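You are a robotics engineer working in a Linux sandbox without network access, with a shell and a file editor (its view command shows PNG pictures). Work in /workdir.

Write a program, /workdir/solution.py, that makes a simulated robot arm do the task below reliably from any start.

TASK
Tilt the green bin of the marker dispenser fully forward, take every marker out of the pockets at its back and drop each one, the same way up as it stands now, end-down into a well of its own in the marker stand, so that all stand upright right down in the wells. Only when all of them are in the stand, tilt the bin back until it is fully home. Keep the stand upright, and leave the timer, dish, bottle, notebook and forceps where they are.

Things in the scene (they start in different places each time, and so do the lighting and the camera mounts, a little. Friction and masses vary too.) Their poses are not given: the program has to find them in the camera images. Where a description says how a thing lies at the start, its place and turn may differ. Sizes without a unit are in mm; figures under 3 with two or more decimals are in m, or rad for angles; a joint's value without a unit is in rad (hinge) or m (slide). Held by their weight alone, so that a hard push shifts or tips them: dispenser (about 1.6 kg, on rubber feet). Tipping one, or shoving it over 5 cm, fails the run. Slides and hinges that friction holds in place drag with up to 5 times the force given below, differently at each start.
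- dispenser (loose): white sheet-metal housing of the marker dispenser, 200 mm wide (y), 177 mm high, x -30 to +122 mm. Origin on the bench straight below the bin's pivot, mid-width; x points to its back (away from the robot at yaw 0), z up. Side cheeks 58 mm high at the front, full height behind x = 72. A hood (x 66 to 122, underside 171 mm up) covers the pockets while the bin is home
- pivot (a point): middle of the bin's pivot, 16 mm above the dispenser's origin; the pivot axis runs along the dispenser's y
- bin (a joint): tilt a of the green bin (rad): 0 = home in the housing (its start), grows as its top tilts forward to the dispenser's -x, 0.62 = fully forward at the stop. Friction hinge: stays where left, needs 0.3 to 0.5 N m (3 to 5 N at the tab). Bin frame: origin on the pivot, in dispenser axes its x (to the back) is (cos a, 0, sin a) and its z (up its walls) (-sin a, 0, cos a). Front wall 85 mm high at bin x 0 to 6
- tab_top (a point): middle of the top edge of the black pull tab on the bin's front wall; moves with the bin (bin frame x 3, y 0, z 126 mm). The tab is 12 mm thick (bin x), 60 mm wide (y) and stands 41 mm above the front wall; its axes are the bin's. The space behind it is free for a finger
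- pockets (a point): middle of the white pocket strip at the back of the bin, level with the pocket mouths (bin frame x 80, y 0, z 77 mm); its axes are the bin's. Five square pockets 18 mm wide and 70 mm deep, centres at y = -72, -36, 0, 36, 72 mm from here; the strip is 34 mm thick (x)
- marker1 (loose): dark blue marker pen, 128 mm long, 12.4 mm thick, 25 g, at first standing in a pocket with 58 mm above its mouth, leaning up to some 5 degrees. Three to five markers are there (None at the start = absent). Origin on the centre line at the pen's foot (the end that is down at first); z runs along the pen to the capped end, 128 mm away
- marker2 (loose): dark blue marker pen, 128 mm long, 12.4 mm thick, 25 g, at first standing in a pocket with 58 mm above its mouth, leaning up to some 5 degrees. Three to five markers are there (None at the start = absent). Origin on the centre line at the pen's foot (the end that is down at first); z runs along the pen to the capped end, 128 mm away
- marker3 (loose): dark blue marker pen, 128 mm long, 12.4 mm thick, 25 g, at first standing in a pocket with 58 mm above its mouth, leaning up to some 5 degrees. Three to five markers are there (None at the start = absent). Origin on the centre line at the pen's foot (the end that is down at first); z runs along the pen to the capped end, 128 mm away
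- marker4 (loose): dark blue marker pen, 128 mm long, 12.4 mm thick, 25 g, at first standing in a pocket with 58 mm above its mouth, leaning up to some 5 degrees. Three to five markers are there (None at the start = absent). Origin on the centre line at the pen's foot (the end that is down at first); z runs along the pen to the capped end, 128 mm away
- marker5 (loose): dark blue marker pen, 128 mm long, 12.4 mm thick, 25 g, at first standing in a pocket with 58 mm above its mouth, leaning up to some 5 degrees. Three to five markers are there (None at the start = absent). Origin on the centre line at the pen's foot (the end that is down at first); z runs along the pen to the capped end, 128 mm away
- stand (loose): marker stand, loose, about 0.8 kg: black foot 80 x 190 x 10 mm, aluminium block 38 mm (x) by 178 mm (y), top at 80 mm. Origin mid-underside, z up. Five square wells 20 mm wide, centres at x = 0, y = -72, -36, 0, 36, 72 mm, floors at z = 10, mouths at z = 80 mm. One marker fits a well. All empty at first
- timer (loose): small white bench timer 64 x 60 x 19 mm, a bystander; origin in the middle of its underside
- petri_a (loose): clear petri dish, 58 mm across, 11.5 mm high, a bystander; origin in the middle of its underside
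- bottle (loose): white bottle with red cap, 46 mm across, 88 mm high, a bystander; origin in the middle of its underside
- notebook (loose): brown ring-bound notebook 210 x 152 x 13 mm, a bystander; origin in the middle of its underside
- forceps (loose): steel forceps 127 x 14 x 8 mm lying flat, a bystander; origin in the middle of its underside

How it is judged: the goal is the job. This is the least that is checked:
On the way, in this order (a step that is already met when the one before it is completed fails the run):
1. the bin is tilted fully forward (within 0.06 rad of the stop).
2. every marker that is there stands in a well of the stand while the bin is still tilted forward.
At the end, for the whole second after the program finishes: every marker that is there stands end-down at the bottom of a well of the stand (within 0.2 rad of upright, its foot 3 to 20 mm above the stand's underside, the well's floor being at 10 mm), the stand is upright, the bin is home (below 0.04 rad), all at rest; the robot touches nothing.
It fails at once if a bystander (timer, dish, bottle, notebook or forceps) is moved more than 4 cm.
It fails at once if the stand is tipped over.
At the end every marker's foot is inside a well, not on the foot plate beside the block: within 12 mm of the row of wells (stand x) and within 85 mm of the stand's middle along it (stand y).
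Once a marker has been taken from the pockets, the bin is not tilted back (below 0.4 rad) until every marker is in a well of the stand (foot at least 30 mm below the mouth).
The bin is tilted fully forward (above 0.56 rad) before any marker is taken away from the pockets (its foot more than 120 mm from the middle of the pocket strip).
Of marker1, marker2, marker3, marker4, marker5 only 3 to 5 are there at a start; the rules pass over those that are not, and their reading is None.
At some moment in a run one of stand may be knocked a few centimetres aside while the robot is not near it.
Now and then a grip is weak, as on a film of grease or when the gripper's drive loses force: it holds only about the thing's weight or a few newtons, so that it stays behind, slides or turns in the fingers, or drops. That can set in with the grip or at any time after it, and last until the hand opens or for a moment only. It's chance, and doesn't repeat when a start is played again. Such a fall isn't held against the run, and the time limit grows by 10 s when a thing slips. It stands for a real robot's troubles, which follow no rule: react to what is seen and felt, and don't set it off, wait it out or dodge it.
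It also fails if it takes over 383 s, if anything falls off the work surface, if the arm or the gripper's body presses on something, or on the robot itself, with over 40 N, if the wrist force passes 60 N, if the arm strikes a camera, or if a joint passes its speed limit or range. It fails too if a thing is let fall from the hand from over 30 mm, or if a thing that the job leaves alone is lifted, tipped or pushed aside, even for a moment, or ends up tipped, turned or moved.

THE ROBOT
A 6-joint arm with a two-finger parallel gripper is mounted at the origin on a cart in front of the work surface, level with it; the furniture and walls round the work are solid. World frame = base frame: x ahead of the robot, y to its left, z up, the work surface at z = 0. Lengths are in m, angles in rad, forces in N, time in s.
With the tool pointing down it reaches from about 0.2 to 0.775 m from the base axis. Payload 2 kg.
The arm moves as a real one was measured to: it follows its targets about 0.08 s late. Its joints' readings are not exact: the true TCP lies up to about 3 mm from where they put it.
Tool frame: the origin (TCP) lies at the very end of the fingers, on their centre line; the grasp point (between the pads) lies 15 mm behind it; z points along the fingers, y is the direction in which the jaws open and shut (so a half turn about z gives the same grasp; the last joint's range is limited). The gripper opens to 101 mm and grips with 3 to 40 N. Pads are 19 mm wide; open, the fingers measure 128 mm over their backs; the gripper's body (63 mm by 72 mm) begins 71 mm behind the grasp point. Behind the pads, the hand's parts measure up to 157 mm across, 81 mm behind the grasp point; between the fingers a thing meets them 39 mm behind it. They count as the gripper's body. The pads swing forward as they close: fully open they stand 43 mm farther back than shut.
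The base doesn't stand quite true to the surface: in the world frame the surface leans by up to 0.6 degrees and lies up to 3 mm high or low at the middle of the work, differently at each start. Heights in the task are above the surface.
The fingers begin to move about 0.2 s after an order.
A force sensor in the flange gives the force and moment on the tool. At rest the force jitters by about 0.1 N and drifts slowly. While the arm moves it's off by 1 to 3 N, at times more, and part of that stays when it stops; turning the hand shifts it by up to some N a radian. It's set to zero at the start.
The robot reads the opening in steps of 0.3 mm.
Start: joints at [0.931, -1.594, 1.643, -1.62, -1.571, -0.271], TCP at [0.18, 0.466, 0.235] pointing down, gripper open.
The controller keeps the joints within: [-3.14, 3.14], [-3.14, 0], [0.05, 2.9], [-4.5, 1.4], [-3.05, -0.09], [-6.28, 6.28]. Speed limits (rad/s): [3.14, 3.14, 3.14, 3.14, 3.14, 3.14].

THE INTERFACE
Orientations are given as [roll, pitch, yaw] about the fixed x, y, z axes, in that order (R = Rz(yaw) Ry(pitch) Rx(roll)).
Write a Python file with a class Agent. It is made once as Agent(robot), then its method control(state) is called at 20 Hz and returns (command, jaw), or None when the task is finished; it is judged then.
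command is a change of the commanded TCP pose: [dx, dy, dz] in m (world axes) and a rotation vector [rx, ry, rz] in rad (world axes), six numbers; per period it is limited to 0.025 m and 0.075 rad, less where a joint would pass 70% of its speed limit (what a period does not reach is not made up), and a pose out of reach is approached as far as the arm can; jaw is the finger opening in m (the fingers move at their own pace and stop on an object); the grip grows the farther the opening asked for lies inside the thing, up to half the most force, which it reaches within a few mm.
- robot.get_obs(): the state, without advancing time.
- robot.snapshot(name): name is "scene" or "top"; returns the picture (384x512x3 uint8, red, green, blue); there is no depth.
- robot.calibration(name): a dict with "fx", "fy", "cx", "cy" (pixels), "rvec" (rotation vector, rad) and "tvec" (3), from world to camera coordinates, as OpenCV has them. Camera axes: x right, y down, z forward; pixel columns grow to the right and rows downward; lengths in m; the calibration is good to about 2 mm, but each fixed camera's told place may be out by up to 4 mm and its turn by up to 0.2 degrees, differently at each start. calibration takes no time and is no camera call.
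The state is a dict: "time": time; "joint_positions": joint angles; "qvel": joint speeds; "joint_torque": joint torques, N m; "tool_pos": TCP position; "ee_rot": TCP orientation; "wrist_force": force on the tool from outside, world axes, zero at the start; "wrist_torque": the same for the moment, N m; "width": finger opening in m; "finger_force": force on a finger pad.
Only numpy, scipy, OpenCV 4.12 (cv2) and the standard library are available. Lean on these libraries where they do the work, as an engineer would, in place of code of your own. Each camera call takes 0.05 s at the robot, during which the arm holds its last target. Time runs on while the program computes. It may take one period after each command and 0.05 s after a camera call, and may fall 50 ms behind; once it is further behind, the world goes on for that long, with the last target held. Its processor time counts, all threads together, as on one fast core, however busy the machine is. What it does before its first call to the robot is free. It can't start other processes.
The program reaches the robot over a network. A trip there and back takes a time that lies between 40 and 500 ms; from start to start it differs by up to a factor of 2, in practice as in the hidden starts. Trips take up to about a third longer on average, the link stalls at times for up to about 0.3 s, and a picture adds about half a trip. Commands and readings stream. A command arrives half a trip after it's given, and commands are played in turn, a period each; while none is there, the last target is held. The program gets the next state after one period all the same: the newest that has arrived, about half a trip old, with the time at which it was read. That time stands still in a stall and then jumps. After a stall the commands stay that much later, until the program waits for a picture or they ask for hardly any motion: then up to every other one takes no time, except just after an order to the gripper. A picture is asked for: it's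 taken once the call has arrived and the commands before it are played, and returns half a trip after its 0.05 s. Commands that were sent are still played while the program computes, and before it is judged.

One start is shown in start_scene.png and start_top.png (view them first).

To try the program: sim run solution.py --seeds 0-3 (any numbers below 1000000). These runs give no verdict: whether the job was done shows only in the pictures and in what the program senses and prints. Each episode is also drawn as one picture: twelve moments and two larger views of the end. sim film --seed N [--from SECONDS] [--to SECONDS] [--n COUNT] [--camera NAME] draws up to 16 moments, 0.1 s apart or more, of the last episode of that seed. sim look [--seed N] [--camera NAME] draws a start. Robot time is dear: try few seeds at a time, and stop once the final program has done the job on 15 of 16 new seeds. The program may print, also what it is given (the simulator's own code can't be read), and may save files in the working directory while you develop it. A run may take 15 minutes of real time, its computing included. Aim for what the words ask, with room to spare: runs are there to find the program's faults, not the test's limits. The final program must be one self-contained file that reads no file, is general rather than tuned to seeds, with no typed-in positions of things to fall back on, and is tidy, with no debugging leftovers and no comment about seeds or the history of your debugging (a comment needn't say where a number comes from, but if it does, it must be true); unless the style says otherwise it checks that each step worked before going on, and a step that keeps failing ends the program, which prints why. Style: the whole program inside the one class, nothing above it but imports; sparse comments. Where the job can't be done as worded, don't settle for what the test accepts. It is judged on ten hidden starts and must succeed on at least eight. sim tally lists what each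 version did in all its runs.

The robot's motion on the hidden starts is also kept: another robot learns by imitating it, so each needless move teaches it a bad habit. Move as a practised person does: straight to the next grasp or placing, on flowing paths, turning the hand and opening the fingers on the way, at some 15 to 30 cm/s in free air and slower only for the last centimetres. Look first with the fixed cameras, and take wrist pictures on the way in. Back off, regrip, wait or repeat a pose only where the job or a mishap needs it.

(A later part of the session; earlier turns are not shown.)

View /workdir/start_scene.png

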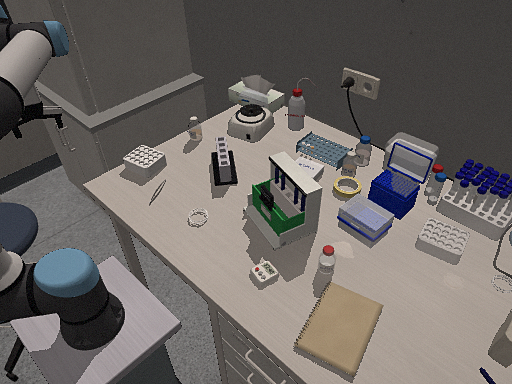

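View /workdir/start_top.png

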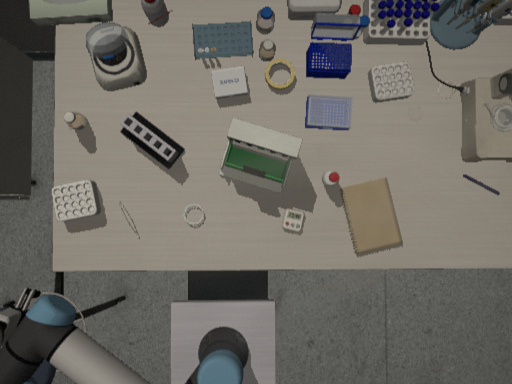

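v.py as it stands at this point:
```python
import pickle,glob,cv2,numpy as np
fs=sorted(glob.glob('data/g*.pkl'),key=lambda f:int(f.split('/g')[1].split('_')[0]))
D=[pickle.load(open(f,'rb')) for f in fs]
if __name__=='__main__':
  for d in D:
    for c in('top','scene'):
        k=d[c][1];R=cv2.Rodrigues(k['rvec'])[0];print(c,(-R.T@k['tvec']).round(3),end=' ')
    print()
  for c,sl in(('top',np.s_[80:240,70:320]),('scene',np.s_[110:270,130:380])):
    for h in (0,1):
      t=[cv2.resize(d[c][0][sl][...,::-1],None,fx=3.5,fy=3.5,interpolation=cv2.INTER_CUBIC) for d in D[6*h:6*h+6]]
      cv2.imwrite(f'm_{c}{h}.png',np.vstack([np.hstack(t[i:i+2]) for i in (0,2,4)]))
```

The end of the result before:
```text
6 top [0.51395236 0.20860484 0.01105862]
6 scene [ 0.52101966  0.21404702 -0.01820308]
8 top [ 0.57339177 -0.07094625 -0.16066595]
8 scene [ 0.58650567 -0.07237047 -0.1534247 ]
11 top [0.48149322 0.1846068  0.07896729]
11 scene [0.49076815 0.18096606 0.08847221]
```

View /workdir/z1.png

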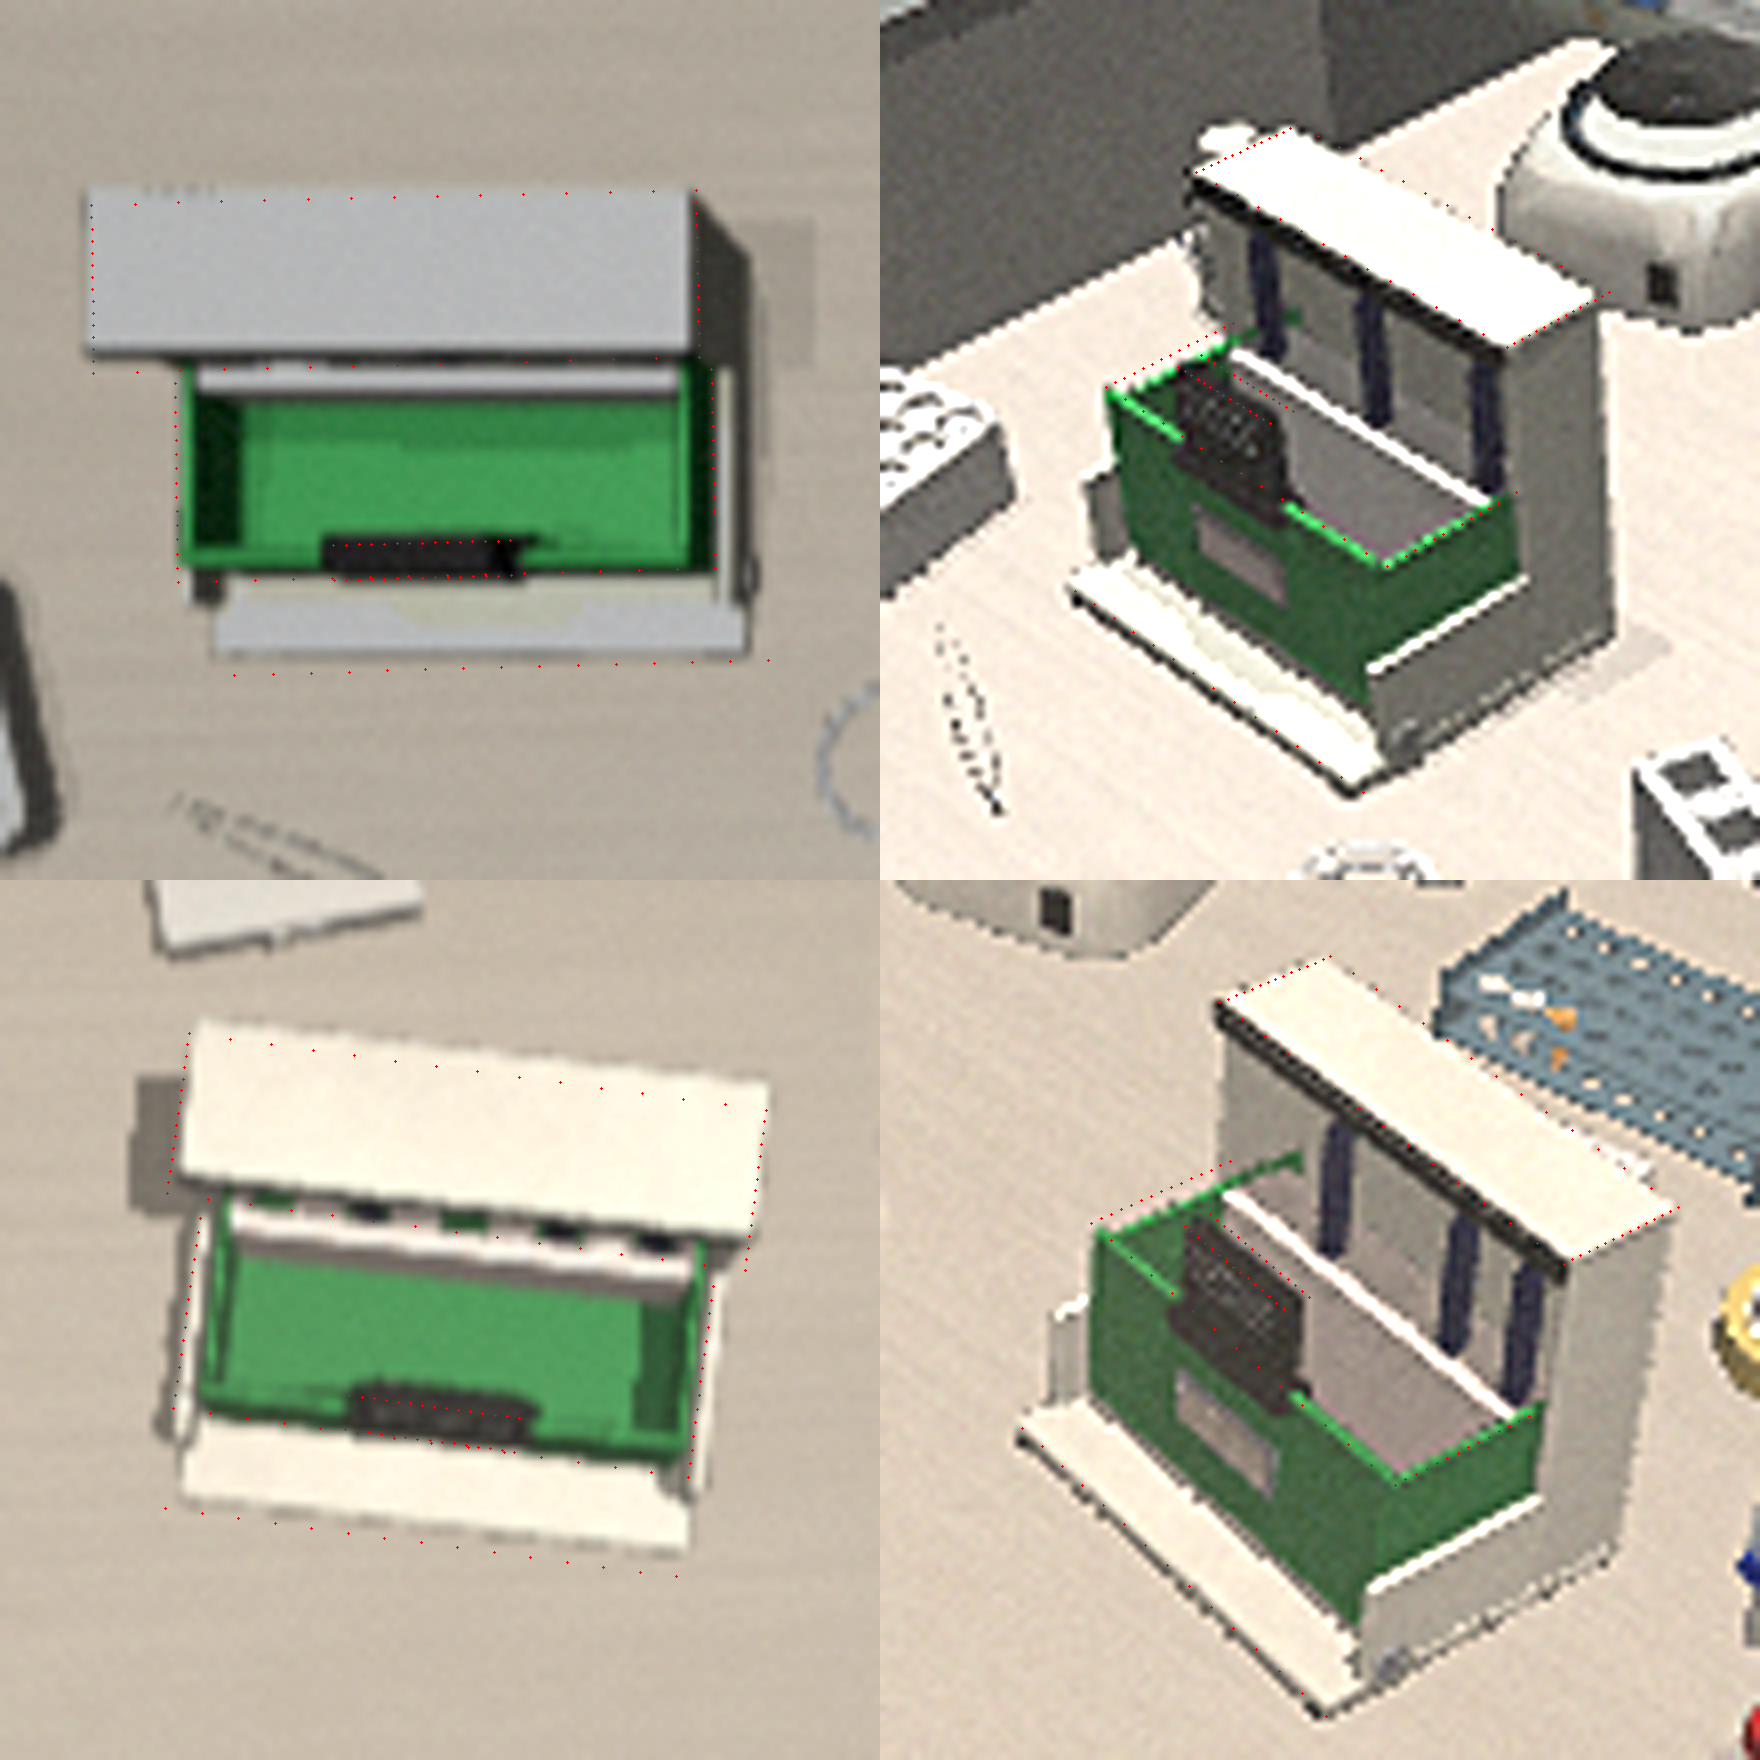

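```bash
cd /workdir; cat > vis.py <<'E'
import cv2
import numpy as np
from scipy.ndimage import map_coordinates
from scipy.optimize import least_squares
from scipy.spatial.transform import Rotation


class Agent:
    CAMERAS = ("top", "scene")
    ROW = np.array([-0.072, -0.036, 0.0, 0.036, 0.072])
    STOP = 0.62
    BENCH, WHITE, GREY, BLACK, GREEN, HOLE = range(6)

    def __init__(self, robot):
        self.robot = robot
        W, G, K, N = self.WHITE, self.GREY, self.BLACK, self.GREEN
        # Boxes: part, x range, y range, z range (mm), material.
        self.dispenser_model = self.box_model([
            (0, -30, 122, -100, 100, 2, 6, W), (0, 66, 122, -100, 100, 171, 177, W),
            (0, 64.5, 66, -100, 100, 169, 177, K), (0, 116, 122, -100, 100, 6, 171, W),
            (0, -12, 72, -100, -94, 6, 58, W), (0, -12, 72, 94, 100, 6, 58, W),
            (0, 72, 122, -100, -94, 6, 171, W), (0, 72, 122, 94, 100, 6, 171, W),
            (1, 0, 6, -92, 92, 0, 85, N), (1, 0, 97, -92, 92, 0, 6, N),
            (1, 0, 97, -92, -87, 0, 85, N), (1, 0, 97, 87, 92, 0, 85, N),
            (1, 63, 97, -87, 87, 6, 77, W), (1, -3, 9, -30, 30, 85, 126, K),
            (1, -4, 10, -33, 33, 73, 87, K)])
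        self.stand_model = self.box_model(
            [(0, -40, 40, -95, 95, 0, 10, K), (0, -19, 19, -89, 89, 10, 79.9, G),
             (0, -19, 19, -89, 89, 79.9, 80, W)]
            + [(0, -10, 10, y - 10, y + 10, 80, 80.1, self.HOLE) for y in self.ROW * 1000])
        self.cameras = {}
        for name in self.CAMERAS:
            c = robot.calibration(name)
            rot = cv2.Rodrigues(np.array(c["rvec"], float))[0]
            self.cameras[name] = dict(rot=rot, pos=-rot.T @ np.ravel(c["tvec"]), f=np.array([c["fx"], c["fy"]]),
                                      centre=np.array([c["cx"], c["cy"]]))

    @staticmethod
    def box_model(rows):
        rows = np.array(rows, float)
        lo, hi = rows[:, 1:7:2] / 1000, rows[:, 2:7:2] / 1000
        points, along, part = [], [], []
        for a, b, k in zip(lo, hi, rows[:, 0]):
            for axis in np.flatnonzero(b - a > 0.01):
                n = int((b - a)[axis] / 0.006) + 1
                for corner in ((0, 0), (0, 1), (1, 0), (1, 1)):
                    p = np.tile(np.where(np.insert(corner, axis, 0), b, a), (n, 1))
                    p[:, axis] = np.linspace(a[axis] + 0.004, b[axis] - 0.004, n)
                    points.append(p)
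                    along += [np.eye(3)[axis]] * n
                    part += [int(k)] * n
        return dict(lo=lo, hi=hi, box_part=rows[:, 0].astype(int), material=rows[:, 7].astype(int),
                    points=np.vstack(points), along=np.array(along), part=np.array(part))

    @staticmethod
    def frames(pose):
        """Body frame and hinged bin frame for a pose (x, y, z, yaw, tilt)."""
        c, s, ca, sa = np.cos(pose[3]), np.sin(pose[3]), np.cos(pose[4]), np.sin(pose[4])
        body = np.array([[c, -s, 0], [s, c, 0], [0, 0, 1]])
        tilted = body @ np.array([[ca, 0, -sa], [0, 1, 0], [sa, 0, ca]])
        return np.array([body, tilted]), np.array([pose[:3], pose[:3] + [0, 0, 0.016]])

    def place(self, pose, points, part=0):
        rots, origins = self.frames(pose)
        return (rots[part] @ np.asarray(points, float)[..., None])[..., 0] + origins[part]

    def shift(self, name, pose):
        i = 5 + 2 * self.CAMERAS.index(name)
        return pose[i:i + 2]

    def project(self, name, points, pose):
        cam = self.cameras[name]
        q = (points - cam["pos"]) @ cam["rot"].T
        return q[..., :2] / q[..., 2:] * cam["f"] + cam["centre"] + self.shift(name, pose)

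    def rays(self, name, pixels, pose):
        cam = self.cameras[name]
        q = (pixels - cam["centre"] - self.shift(name, pose)) / cam["f"]
        d = np.concatenate([q, np.ones_like(q[..., :1])], -1) @ cam["rot"]
        return d / np.linalg.norm(d, axis=-1, keepdims=True)

    def on_plane(self, name, pixels, z, pose):
        d, eye = self.rays(name, pixels, pose), self.cameras[name]["pos"]
        return eye + d * (z - eye[2]) / d[..., 2:]

    def cast(self, name, pixels, model, pose):
        """Range and material of the model's first surface behind each pixel."""
        rots, origins = self.frames(pose)
        d = self.rays(name, pixels, pose)
        reach, material = np.full(len(d), 9.0), np.full(len(d), self.BENCH)
        inverse = [1 / (r.T @ d.T + 1e-12) for r in rots]
        for lo, hi, k, m in zip(model["lo"], model["hi"], model["box_part"], model["material"]):
            eye = (self.cameras[name]["pos"] - origins[k]) @ rots[k]
            a, b = (lo - eye)[:, None] * inverse[k], (hi - eye)[:, None] * inverse[k]
            enter, leave = np.minimum(a, b).max(0), np.maximum(a, b).min(0)
            hit = (enter < leave) & (enter < reach)
            reach[hit], material[hit] = enter[hit], m
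        return reach, material

    @staticmethod
    def features(picture):
        """Brightness, greenness and blueness, each on a scale of about one."""
        r, g, b = cv2.split(picture.astype(np.float32))
        total = r + g + b
        return np.array([total / np.percentile(total[::8, ::8], 70), 4 * (g - np.maximum(r, b)) / (total + 40),
                         5 * (b - np.maximum(r, g)) / (total + 40)])

    @staticmethod
    def sample(plane, pixels):
        return map_coordinates(plane, [pixels[..., 1], pixels[..., 0]], order=1, mode="nearest")

    def visible_edges(self, name, model, pose):
        world = self.place(pose, model["points"], model["part"])
        pixels = self.project(name, world, pose)
        distance = np.linalg.norm(world - self.cameras[name]["pos"], axis=1)
        keep = np.flatnonzero(self.cast(name, pixels, model, pose)[0] > distance - 0.001)
        points, part, pixels = model["points"][keep], model["part"][keep], pixels[keep]
        step = self.project(name, self.place(pose, points + 0.01 * model["along"][keep], part), pose) - pixels
        length = np.linalg.norm(step, axis=1)
        normal = step[:, ::-1] * [1, -1] / length[:, None]
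        probes = pixels + np.array([-1.3, -0.15, 0.15, 1.3])[:, None, None] * normal
        a2, a, b, b2 = self.cast(name, probes.reshape(-1, 2), model, pose)[1].reshape(4, -1)
        green = (a == self.GREEN) | (b == self.GREEN)
        shade = np.array([2.0, 2.5, 1.7, 0.0, 0.0, 1.0])
        contrast = np.where(green, np.where(b == self.GREEN, 1, -1), shade[b] - shade[a])
        good = (a == a2) & (b == b2) & (a != b) & (np.abs(contrast) > 0.6) & (length > 1)
        return points[good], part[good], normal[good], green[good].astype(int), np.sign(contrast[good])

    def find_edges(self, planes, pixels, normal, channel, sign, reach):
        """Offset along each normal to the steepest step of the expected kind, and whether there is one."""
        offsets = np.arange(-reach - 0.75, reach + 0.76, 0.25)
        probes = pixels[:, None] + offsets[:, None] * normal[:, None]
        profile = np.empty(probes.shape[:2])
        for c in np.unique(channel):
            profile[channel == c] = self.sample(planes[c], probes[channel == c])
        slope = (profile[:, 6:] - profile[:, :-6]) * sign[:, None]
        offsets = offsets[3:-3]
        best = (slope * (1 - 0.3 * (offsets / reach) ** 2)).argmax(1)
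        peak = slope[np.arange(len(best)), best]
        weight = np.maximum(slope - 0.6 * peak[:, None], 0) * (np.abs(offsets - offsets[best, None]) <= 1)
        found = (peak > 0.12) & (best > 0) & (best < len(offsets) - 1)
        return weight @ offsets / (weight.sum(1) + 1e-9), found

    def fit_boxes(self, views, model, start, prior, spread, reaches=(4, 2.5, 1.5)):
        """Fit (x, y, z, yaw, tilt, pixel shift of each camera); also gives the share of edges that match."""
        pose = np.array(start, float)
        for reach in reaches:
            matches, total = [], 0
            for name, planes in views.items():
                points, part, normal, channel, sign = self.visible_edges(name, model, pose)
                pixels = self.project(name, self.place(pose, points, part), pose)
                offset, ok = self.find_edges(planes, pixels, normal, channel, sign, reach)
                matches.append((name, points[ok], part[ok], normal[ok], ((pixels * normal).sum(1) + offset)[ok]))
                total += len(ok)

            def misses(p):
                return np.concatenate([(self.project(name, self.place(p, points, part), p) * normal).sum(1) - seen
                                       for name, points, part, normal, seen in matches])

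            base = misses(pose)
            jac = np.array([(misses(pose + 1e-5 * e) - base) / 1e-5 for e in np.eye(len(pose))]).T
            step = np.zeros(len(pose))
            for _ in range(8):
                weight = 1 / (1 + ((base + jac @ step) / (0.3 * reach)) ** 2)
                step = np.linalg.solve(jac.T * weight @ jac + np.diag(spread ** -2.0),
                                       (prior - pose) / spread ** 2 - jac.T @ (weight * base))
            pose = pose + step
        self.dbg = matches, misses(pose)
        return pose, np.sum(np.abs(misses(pose)) < 0.7) / max(total, 1)

    def find_dispenser(self, views):
        count, labels, stats, _ = cv2.connectedComponentsWithStats((views["top"][1] > 0.3).astype(np.uint8))
        if count < 2:
            return None, 0
        blob = np.argwhere(labels == 1 + stats[1:, cv2.CC_STAT_AREA].argmax())[:, ::-1]
        outline = self.on_plane("top", blob, 0.09, np.zeros(9))[:, :2]
        corners = cv2.boxPoints(cv2.minAreaRect(outline.astype(np.float32)))
        back = min(corners[1] - corners[0], corners[2] - corners[1], key=np.linalg.norm)
        back = back * np.sign(back @ corners[0])
        pose = np.r_[corners.mean(0) - back / 2, 0, np.arctan2(back[1], back[0]), np.zeros(5)]
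        spread = np.array([1, 1, 0.0025, 1, 1e-4, 1, 1, 1, 1])
        return self.fit_boxes(views, self.dispenser_model, pose, pose, spread, (5, 4, 2.5, 1.5))

    def stand_candidates(self, planes, known=None):
        """Likely stand poses from the top picture: a bright ladder on a black plate."""
        cell, half = 0.003, 34
        if known is None:
            known, low, size, yaws = np.zeros(9), np.array([0.15, -0.65]), (260, 434), np.arange(0, np.pi, 0.07)
        else:
            low, size, yaws = known[:2] - 64 * cell, (129, 129), known[3] + np.arange(-0.63, 0.64, 0.07)
        grid = low + cell * np.moveaxis(np.indices(size), 0, -1)
        top, foot = (np.minimum(self.sample(planes[0], self.project("top", np.insert(grid, 2, z, -1), known)), 1)
                     for z in (0.08, 0.01))
        u, v = cell * (np.indices((2 * half + 1,) * 2) - half)
        scores = []
        for yaw in yaws:
            x, y = np.abs(u * np.cos(yaw) + v * np.sin(yaw)), np.abs(v * np.cos(yaw) - u * np.sin(yaw))
            well = (x < 0.01) & (np.abs(y[..., None] - self.ROW).min(-1) < 0.01)
            rim = (x < 0.019) & (y < 0.089) & ~well
            plate = (x > 0.024) & (x < 0.038) & (y < 0.093)
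            ladder = rim / rim.sum() - 0.6 * well / well.sum()
            scores.append(cv2.matchTemplate(top, ladder.astype(np.float32), cv2.TM_CCORR)
                          - cv2.matchTemplate(foot, (0.4 * plate / plate.sum()).astype(np.float32), cv2.TM_CCORR))
        best, turn = np.max(scores, 0), np.argmax(scores, 0)
        poses, first = [], best.max()
        while len(poses) < 3 and best.max() > 0.7 * first:
            i, j = np.unravel_index(best.argmax(), best.shape)
            poses.append(np.r_[grid[i + half, j + half], known[2], yaws[turn[i, j]], known[4:]])
            best[max(i - 6, 0):i + 7, max(j - 6, 0):j + 7] = -1
        return poses

    def find_stand(self, views, known=None):
        spread = np.array([1, 1, 0.0025, 1, 1e-4, 1, 1, 1, 1])
        fits = [self.fit_boxes(views, self.stand_model, p, p * [1, 1, 0, 1, 0, 0, 0, 0, 0], spread, (3, 2, 1.5))
                for p in self.stand_candidates(views["top"], known)]
        return max(fits, key=lambda f: f[1], default=(None, 0))
E
cat > t1.py <<'E'
from v import *
import time,sys
from vis import Agent
np.set_printoptions(precision=4,suppress=True,linewidth=200)
class R:
    def __init__(s,d):s.d=d
    def calibration(s,n):return s.d[n][1]
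def draw(A,d,pose,model,S=8,h=55,c0=(.045,0,.09)):
    row=[]
    for c in A.CAMERAS:
        im=d[c][0];u=np.maximum(A.project(c,A.place(pose,c0),pose).astype(int)-h,0)
        z=cv2.resize(im[u[1]:u[1]+2*h,u[0]:u[0]+2*h,::-1],None,fx=S,fy=S,interpolation=cv2.INTER_CUBIC);z=cv2.convertScaleAbs(z,alpha=1.2)
        pts,part,n,ch,sg=A.visible_edges(c,model,pose)
        for q in A.project(c,A.place(pose,pts,part),pose): cv2.circle(z,tuple(((q-u+.5)*S).astype(int)),2,(0,0,255),-1)
        row.append(z)
    return np.hstack(row)
if __name__=='__main__':
  o=[];o2=[]
  for i,d in enumerate(D):
    A=Agent(R(d));t=time.process_time();V={c:A.features(d[c][0]) for c in A.CAMERAS}
    p,q=A.find_dispenser(V);t1=time.process_time();s,qs=A.find_stand(V);t2=time.process_time()
    print(i,'D',p,round(q,2),round(t1-t,3));print('   S',s,round(qs,2),round(t2-t1,3),len(A.stand_candidates(V['top'])))
    o.append(draw(A,d,p,A.dispenser_model));o2.append(draw(A,d,s,A.stand_model,h=44,S=10,c0=(0,0,.04)))
  cv2.imwrite('z1.png',np.vstack([o[6],o[8]]));cv2.imwrite('z2.png',np.vstack([o2[7],o2[8]]))
E
OMP_NUM_THREADS=1 OPENBLAS_NUM_THREADS=1 python3 t1.py
```

View /workdir/z1.png

View /workdir/z2.png

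```text
0 D [ 0.5261  0.1233 -0.001   0.1809  0.     -1.1348  0.9571  1.752   0.1508] 0.77 0.094
   S [ 0.6717 -0.1447 -0.0019  1.8279  0.     -0.7015  1.2976  0.678   0.1672] 0.95 1.572 3
1 D [ 0.4987 -0.1476 -0.001  -0.2828  0.      0.8966 -0.9804 -0.7693  0.0905] 0.8 0.056
   S [ 0.5051  0.1461 -0.0016  1.6044  0.      0.4928 -0.5577 -1.2354 -0.2739] 1.0 0.649 3
2 D [ 0.5838 -0.0929  0.0013 -0.0642  0.      0.2211  0.129  -0.0106 -0.8784] 0.8 0.053
   S [ 0.6444  0.1815  0.0008  2.5817  0.      0.5139  0.581  -0.5281 -0.6628] 0.99 0.545 3
3 D [ 0.4954  0.1538 -0.003   0.1557  0.      0.356   0.2032  0.2527  0.3806] 0.75 0.054
   S [ 0.6237 -0.064  -0.001   2.4124  0.      0.5401 -0.4331 -0.0579 -0.1034] 0.97 0.457 3
4 D [ 0.5722  0.02    0.0009 -0.411   0.     -0.6624 -0.0431  0.0638  0.2231] 0.77 0.054
   S [ 0.5688  0.3216 -0.0006  2.5053  0.      0.1681  0.2029 -0.5673 -0.3005] 0.95 0.495 3
5 D [ 0.6002  0.1378 -0.0008 -0.1115  0.     -0.2135  0.0209  0.1878  0.032 ] 0.78 0.053
   S [ 0.6415 -0.0795 -0.0021  1.4685  0.      0.0825  0.6056 -0.1177 -0.2598] 0.99 0.505 3
6 D [ 0.5185  0.2155  0.     -0.0182  0.     -0.2052 -0.4549  0.106  -0.033 ] 0.76 0.055
   S [ 0.506  -0.1109 -0.0018  2.8086  0.      0.0324 -0.7198 -0.2485  0.0142] 1.0 0.486 3
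7 D [ 0.5795  0.1895  0.0003 -0.2975  0.      0.1846 -0.938  -0.7883  0.2634] 0.81 0.057
   S [ 0.6417 -0.0552 -0.0007  2.2175  0.      0.549  -0.4805 -1.0757  0.3718] 0.96 0.469 3
8 D [ 0.5823 -0.074   0.0009 -0.1442  0.     -0.4317  0.231   0.4697 -0.5299] 0.82 0.053
   S [ 0.521   0.1739 -0.0001  1.99    0.      0.3529  0.826  -0.2888 -1.0425] 0.99 0.421 3
9 D [ 0.4968 -0.0782  0.0003 -0.3216  0.     -0.3233  0.4399  0.6226 -0.2938] 0.82 0.053
   S [ 0.5832  0.2081 -0.0006  2.9516  0.      0.2288  0.7231  0.4769 -0.4187] 0.96 0.357 3
10 D [ 0.5411  0.0979 -0.0032  0.0462  0.     -0.4287  0.2652  0.8838  0.8095] 0.79 0.053
   S [ 0.4472 -0.1396 -0.0031  2.8936  0.      0.3975  0.4873  0.1544  0.4265] 0.99 0.41 3
11 D [ 0.4881  0.1852 -0.0015  0.066   0.     -0.2796 -0.1131  0.3049  0.4622] 0.71 0.059
   S [ 0.5072 -0.1149 -0.0025  0.022   0.     -0.2823  0.4124  0.6541  0.1818] 1.0 0.445 3
```

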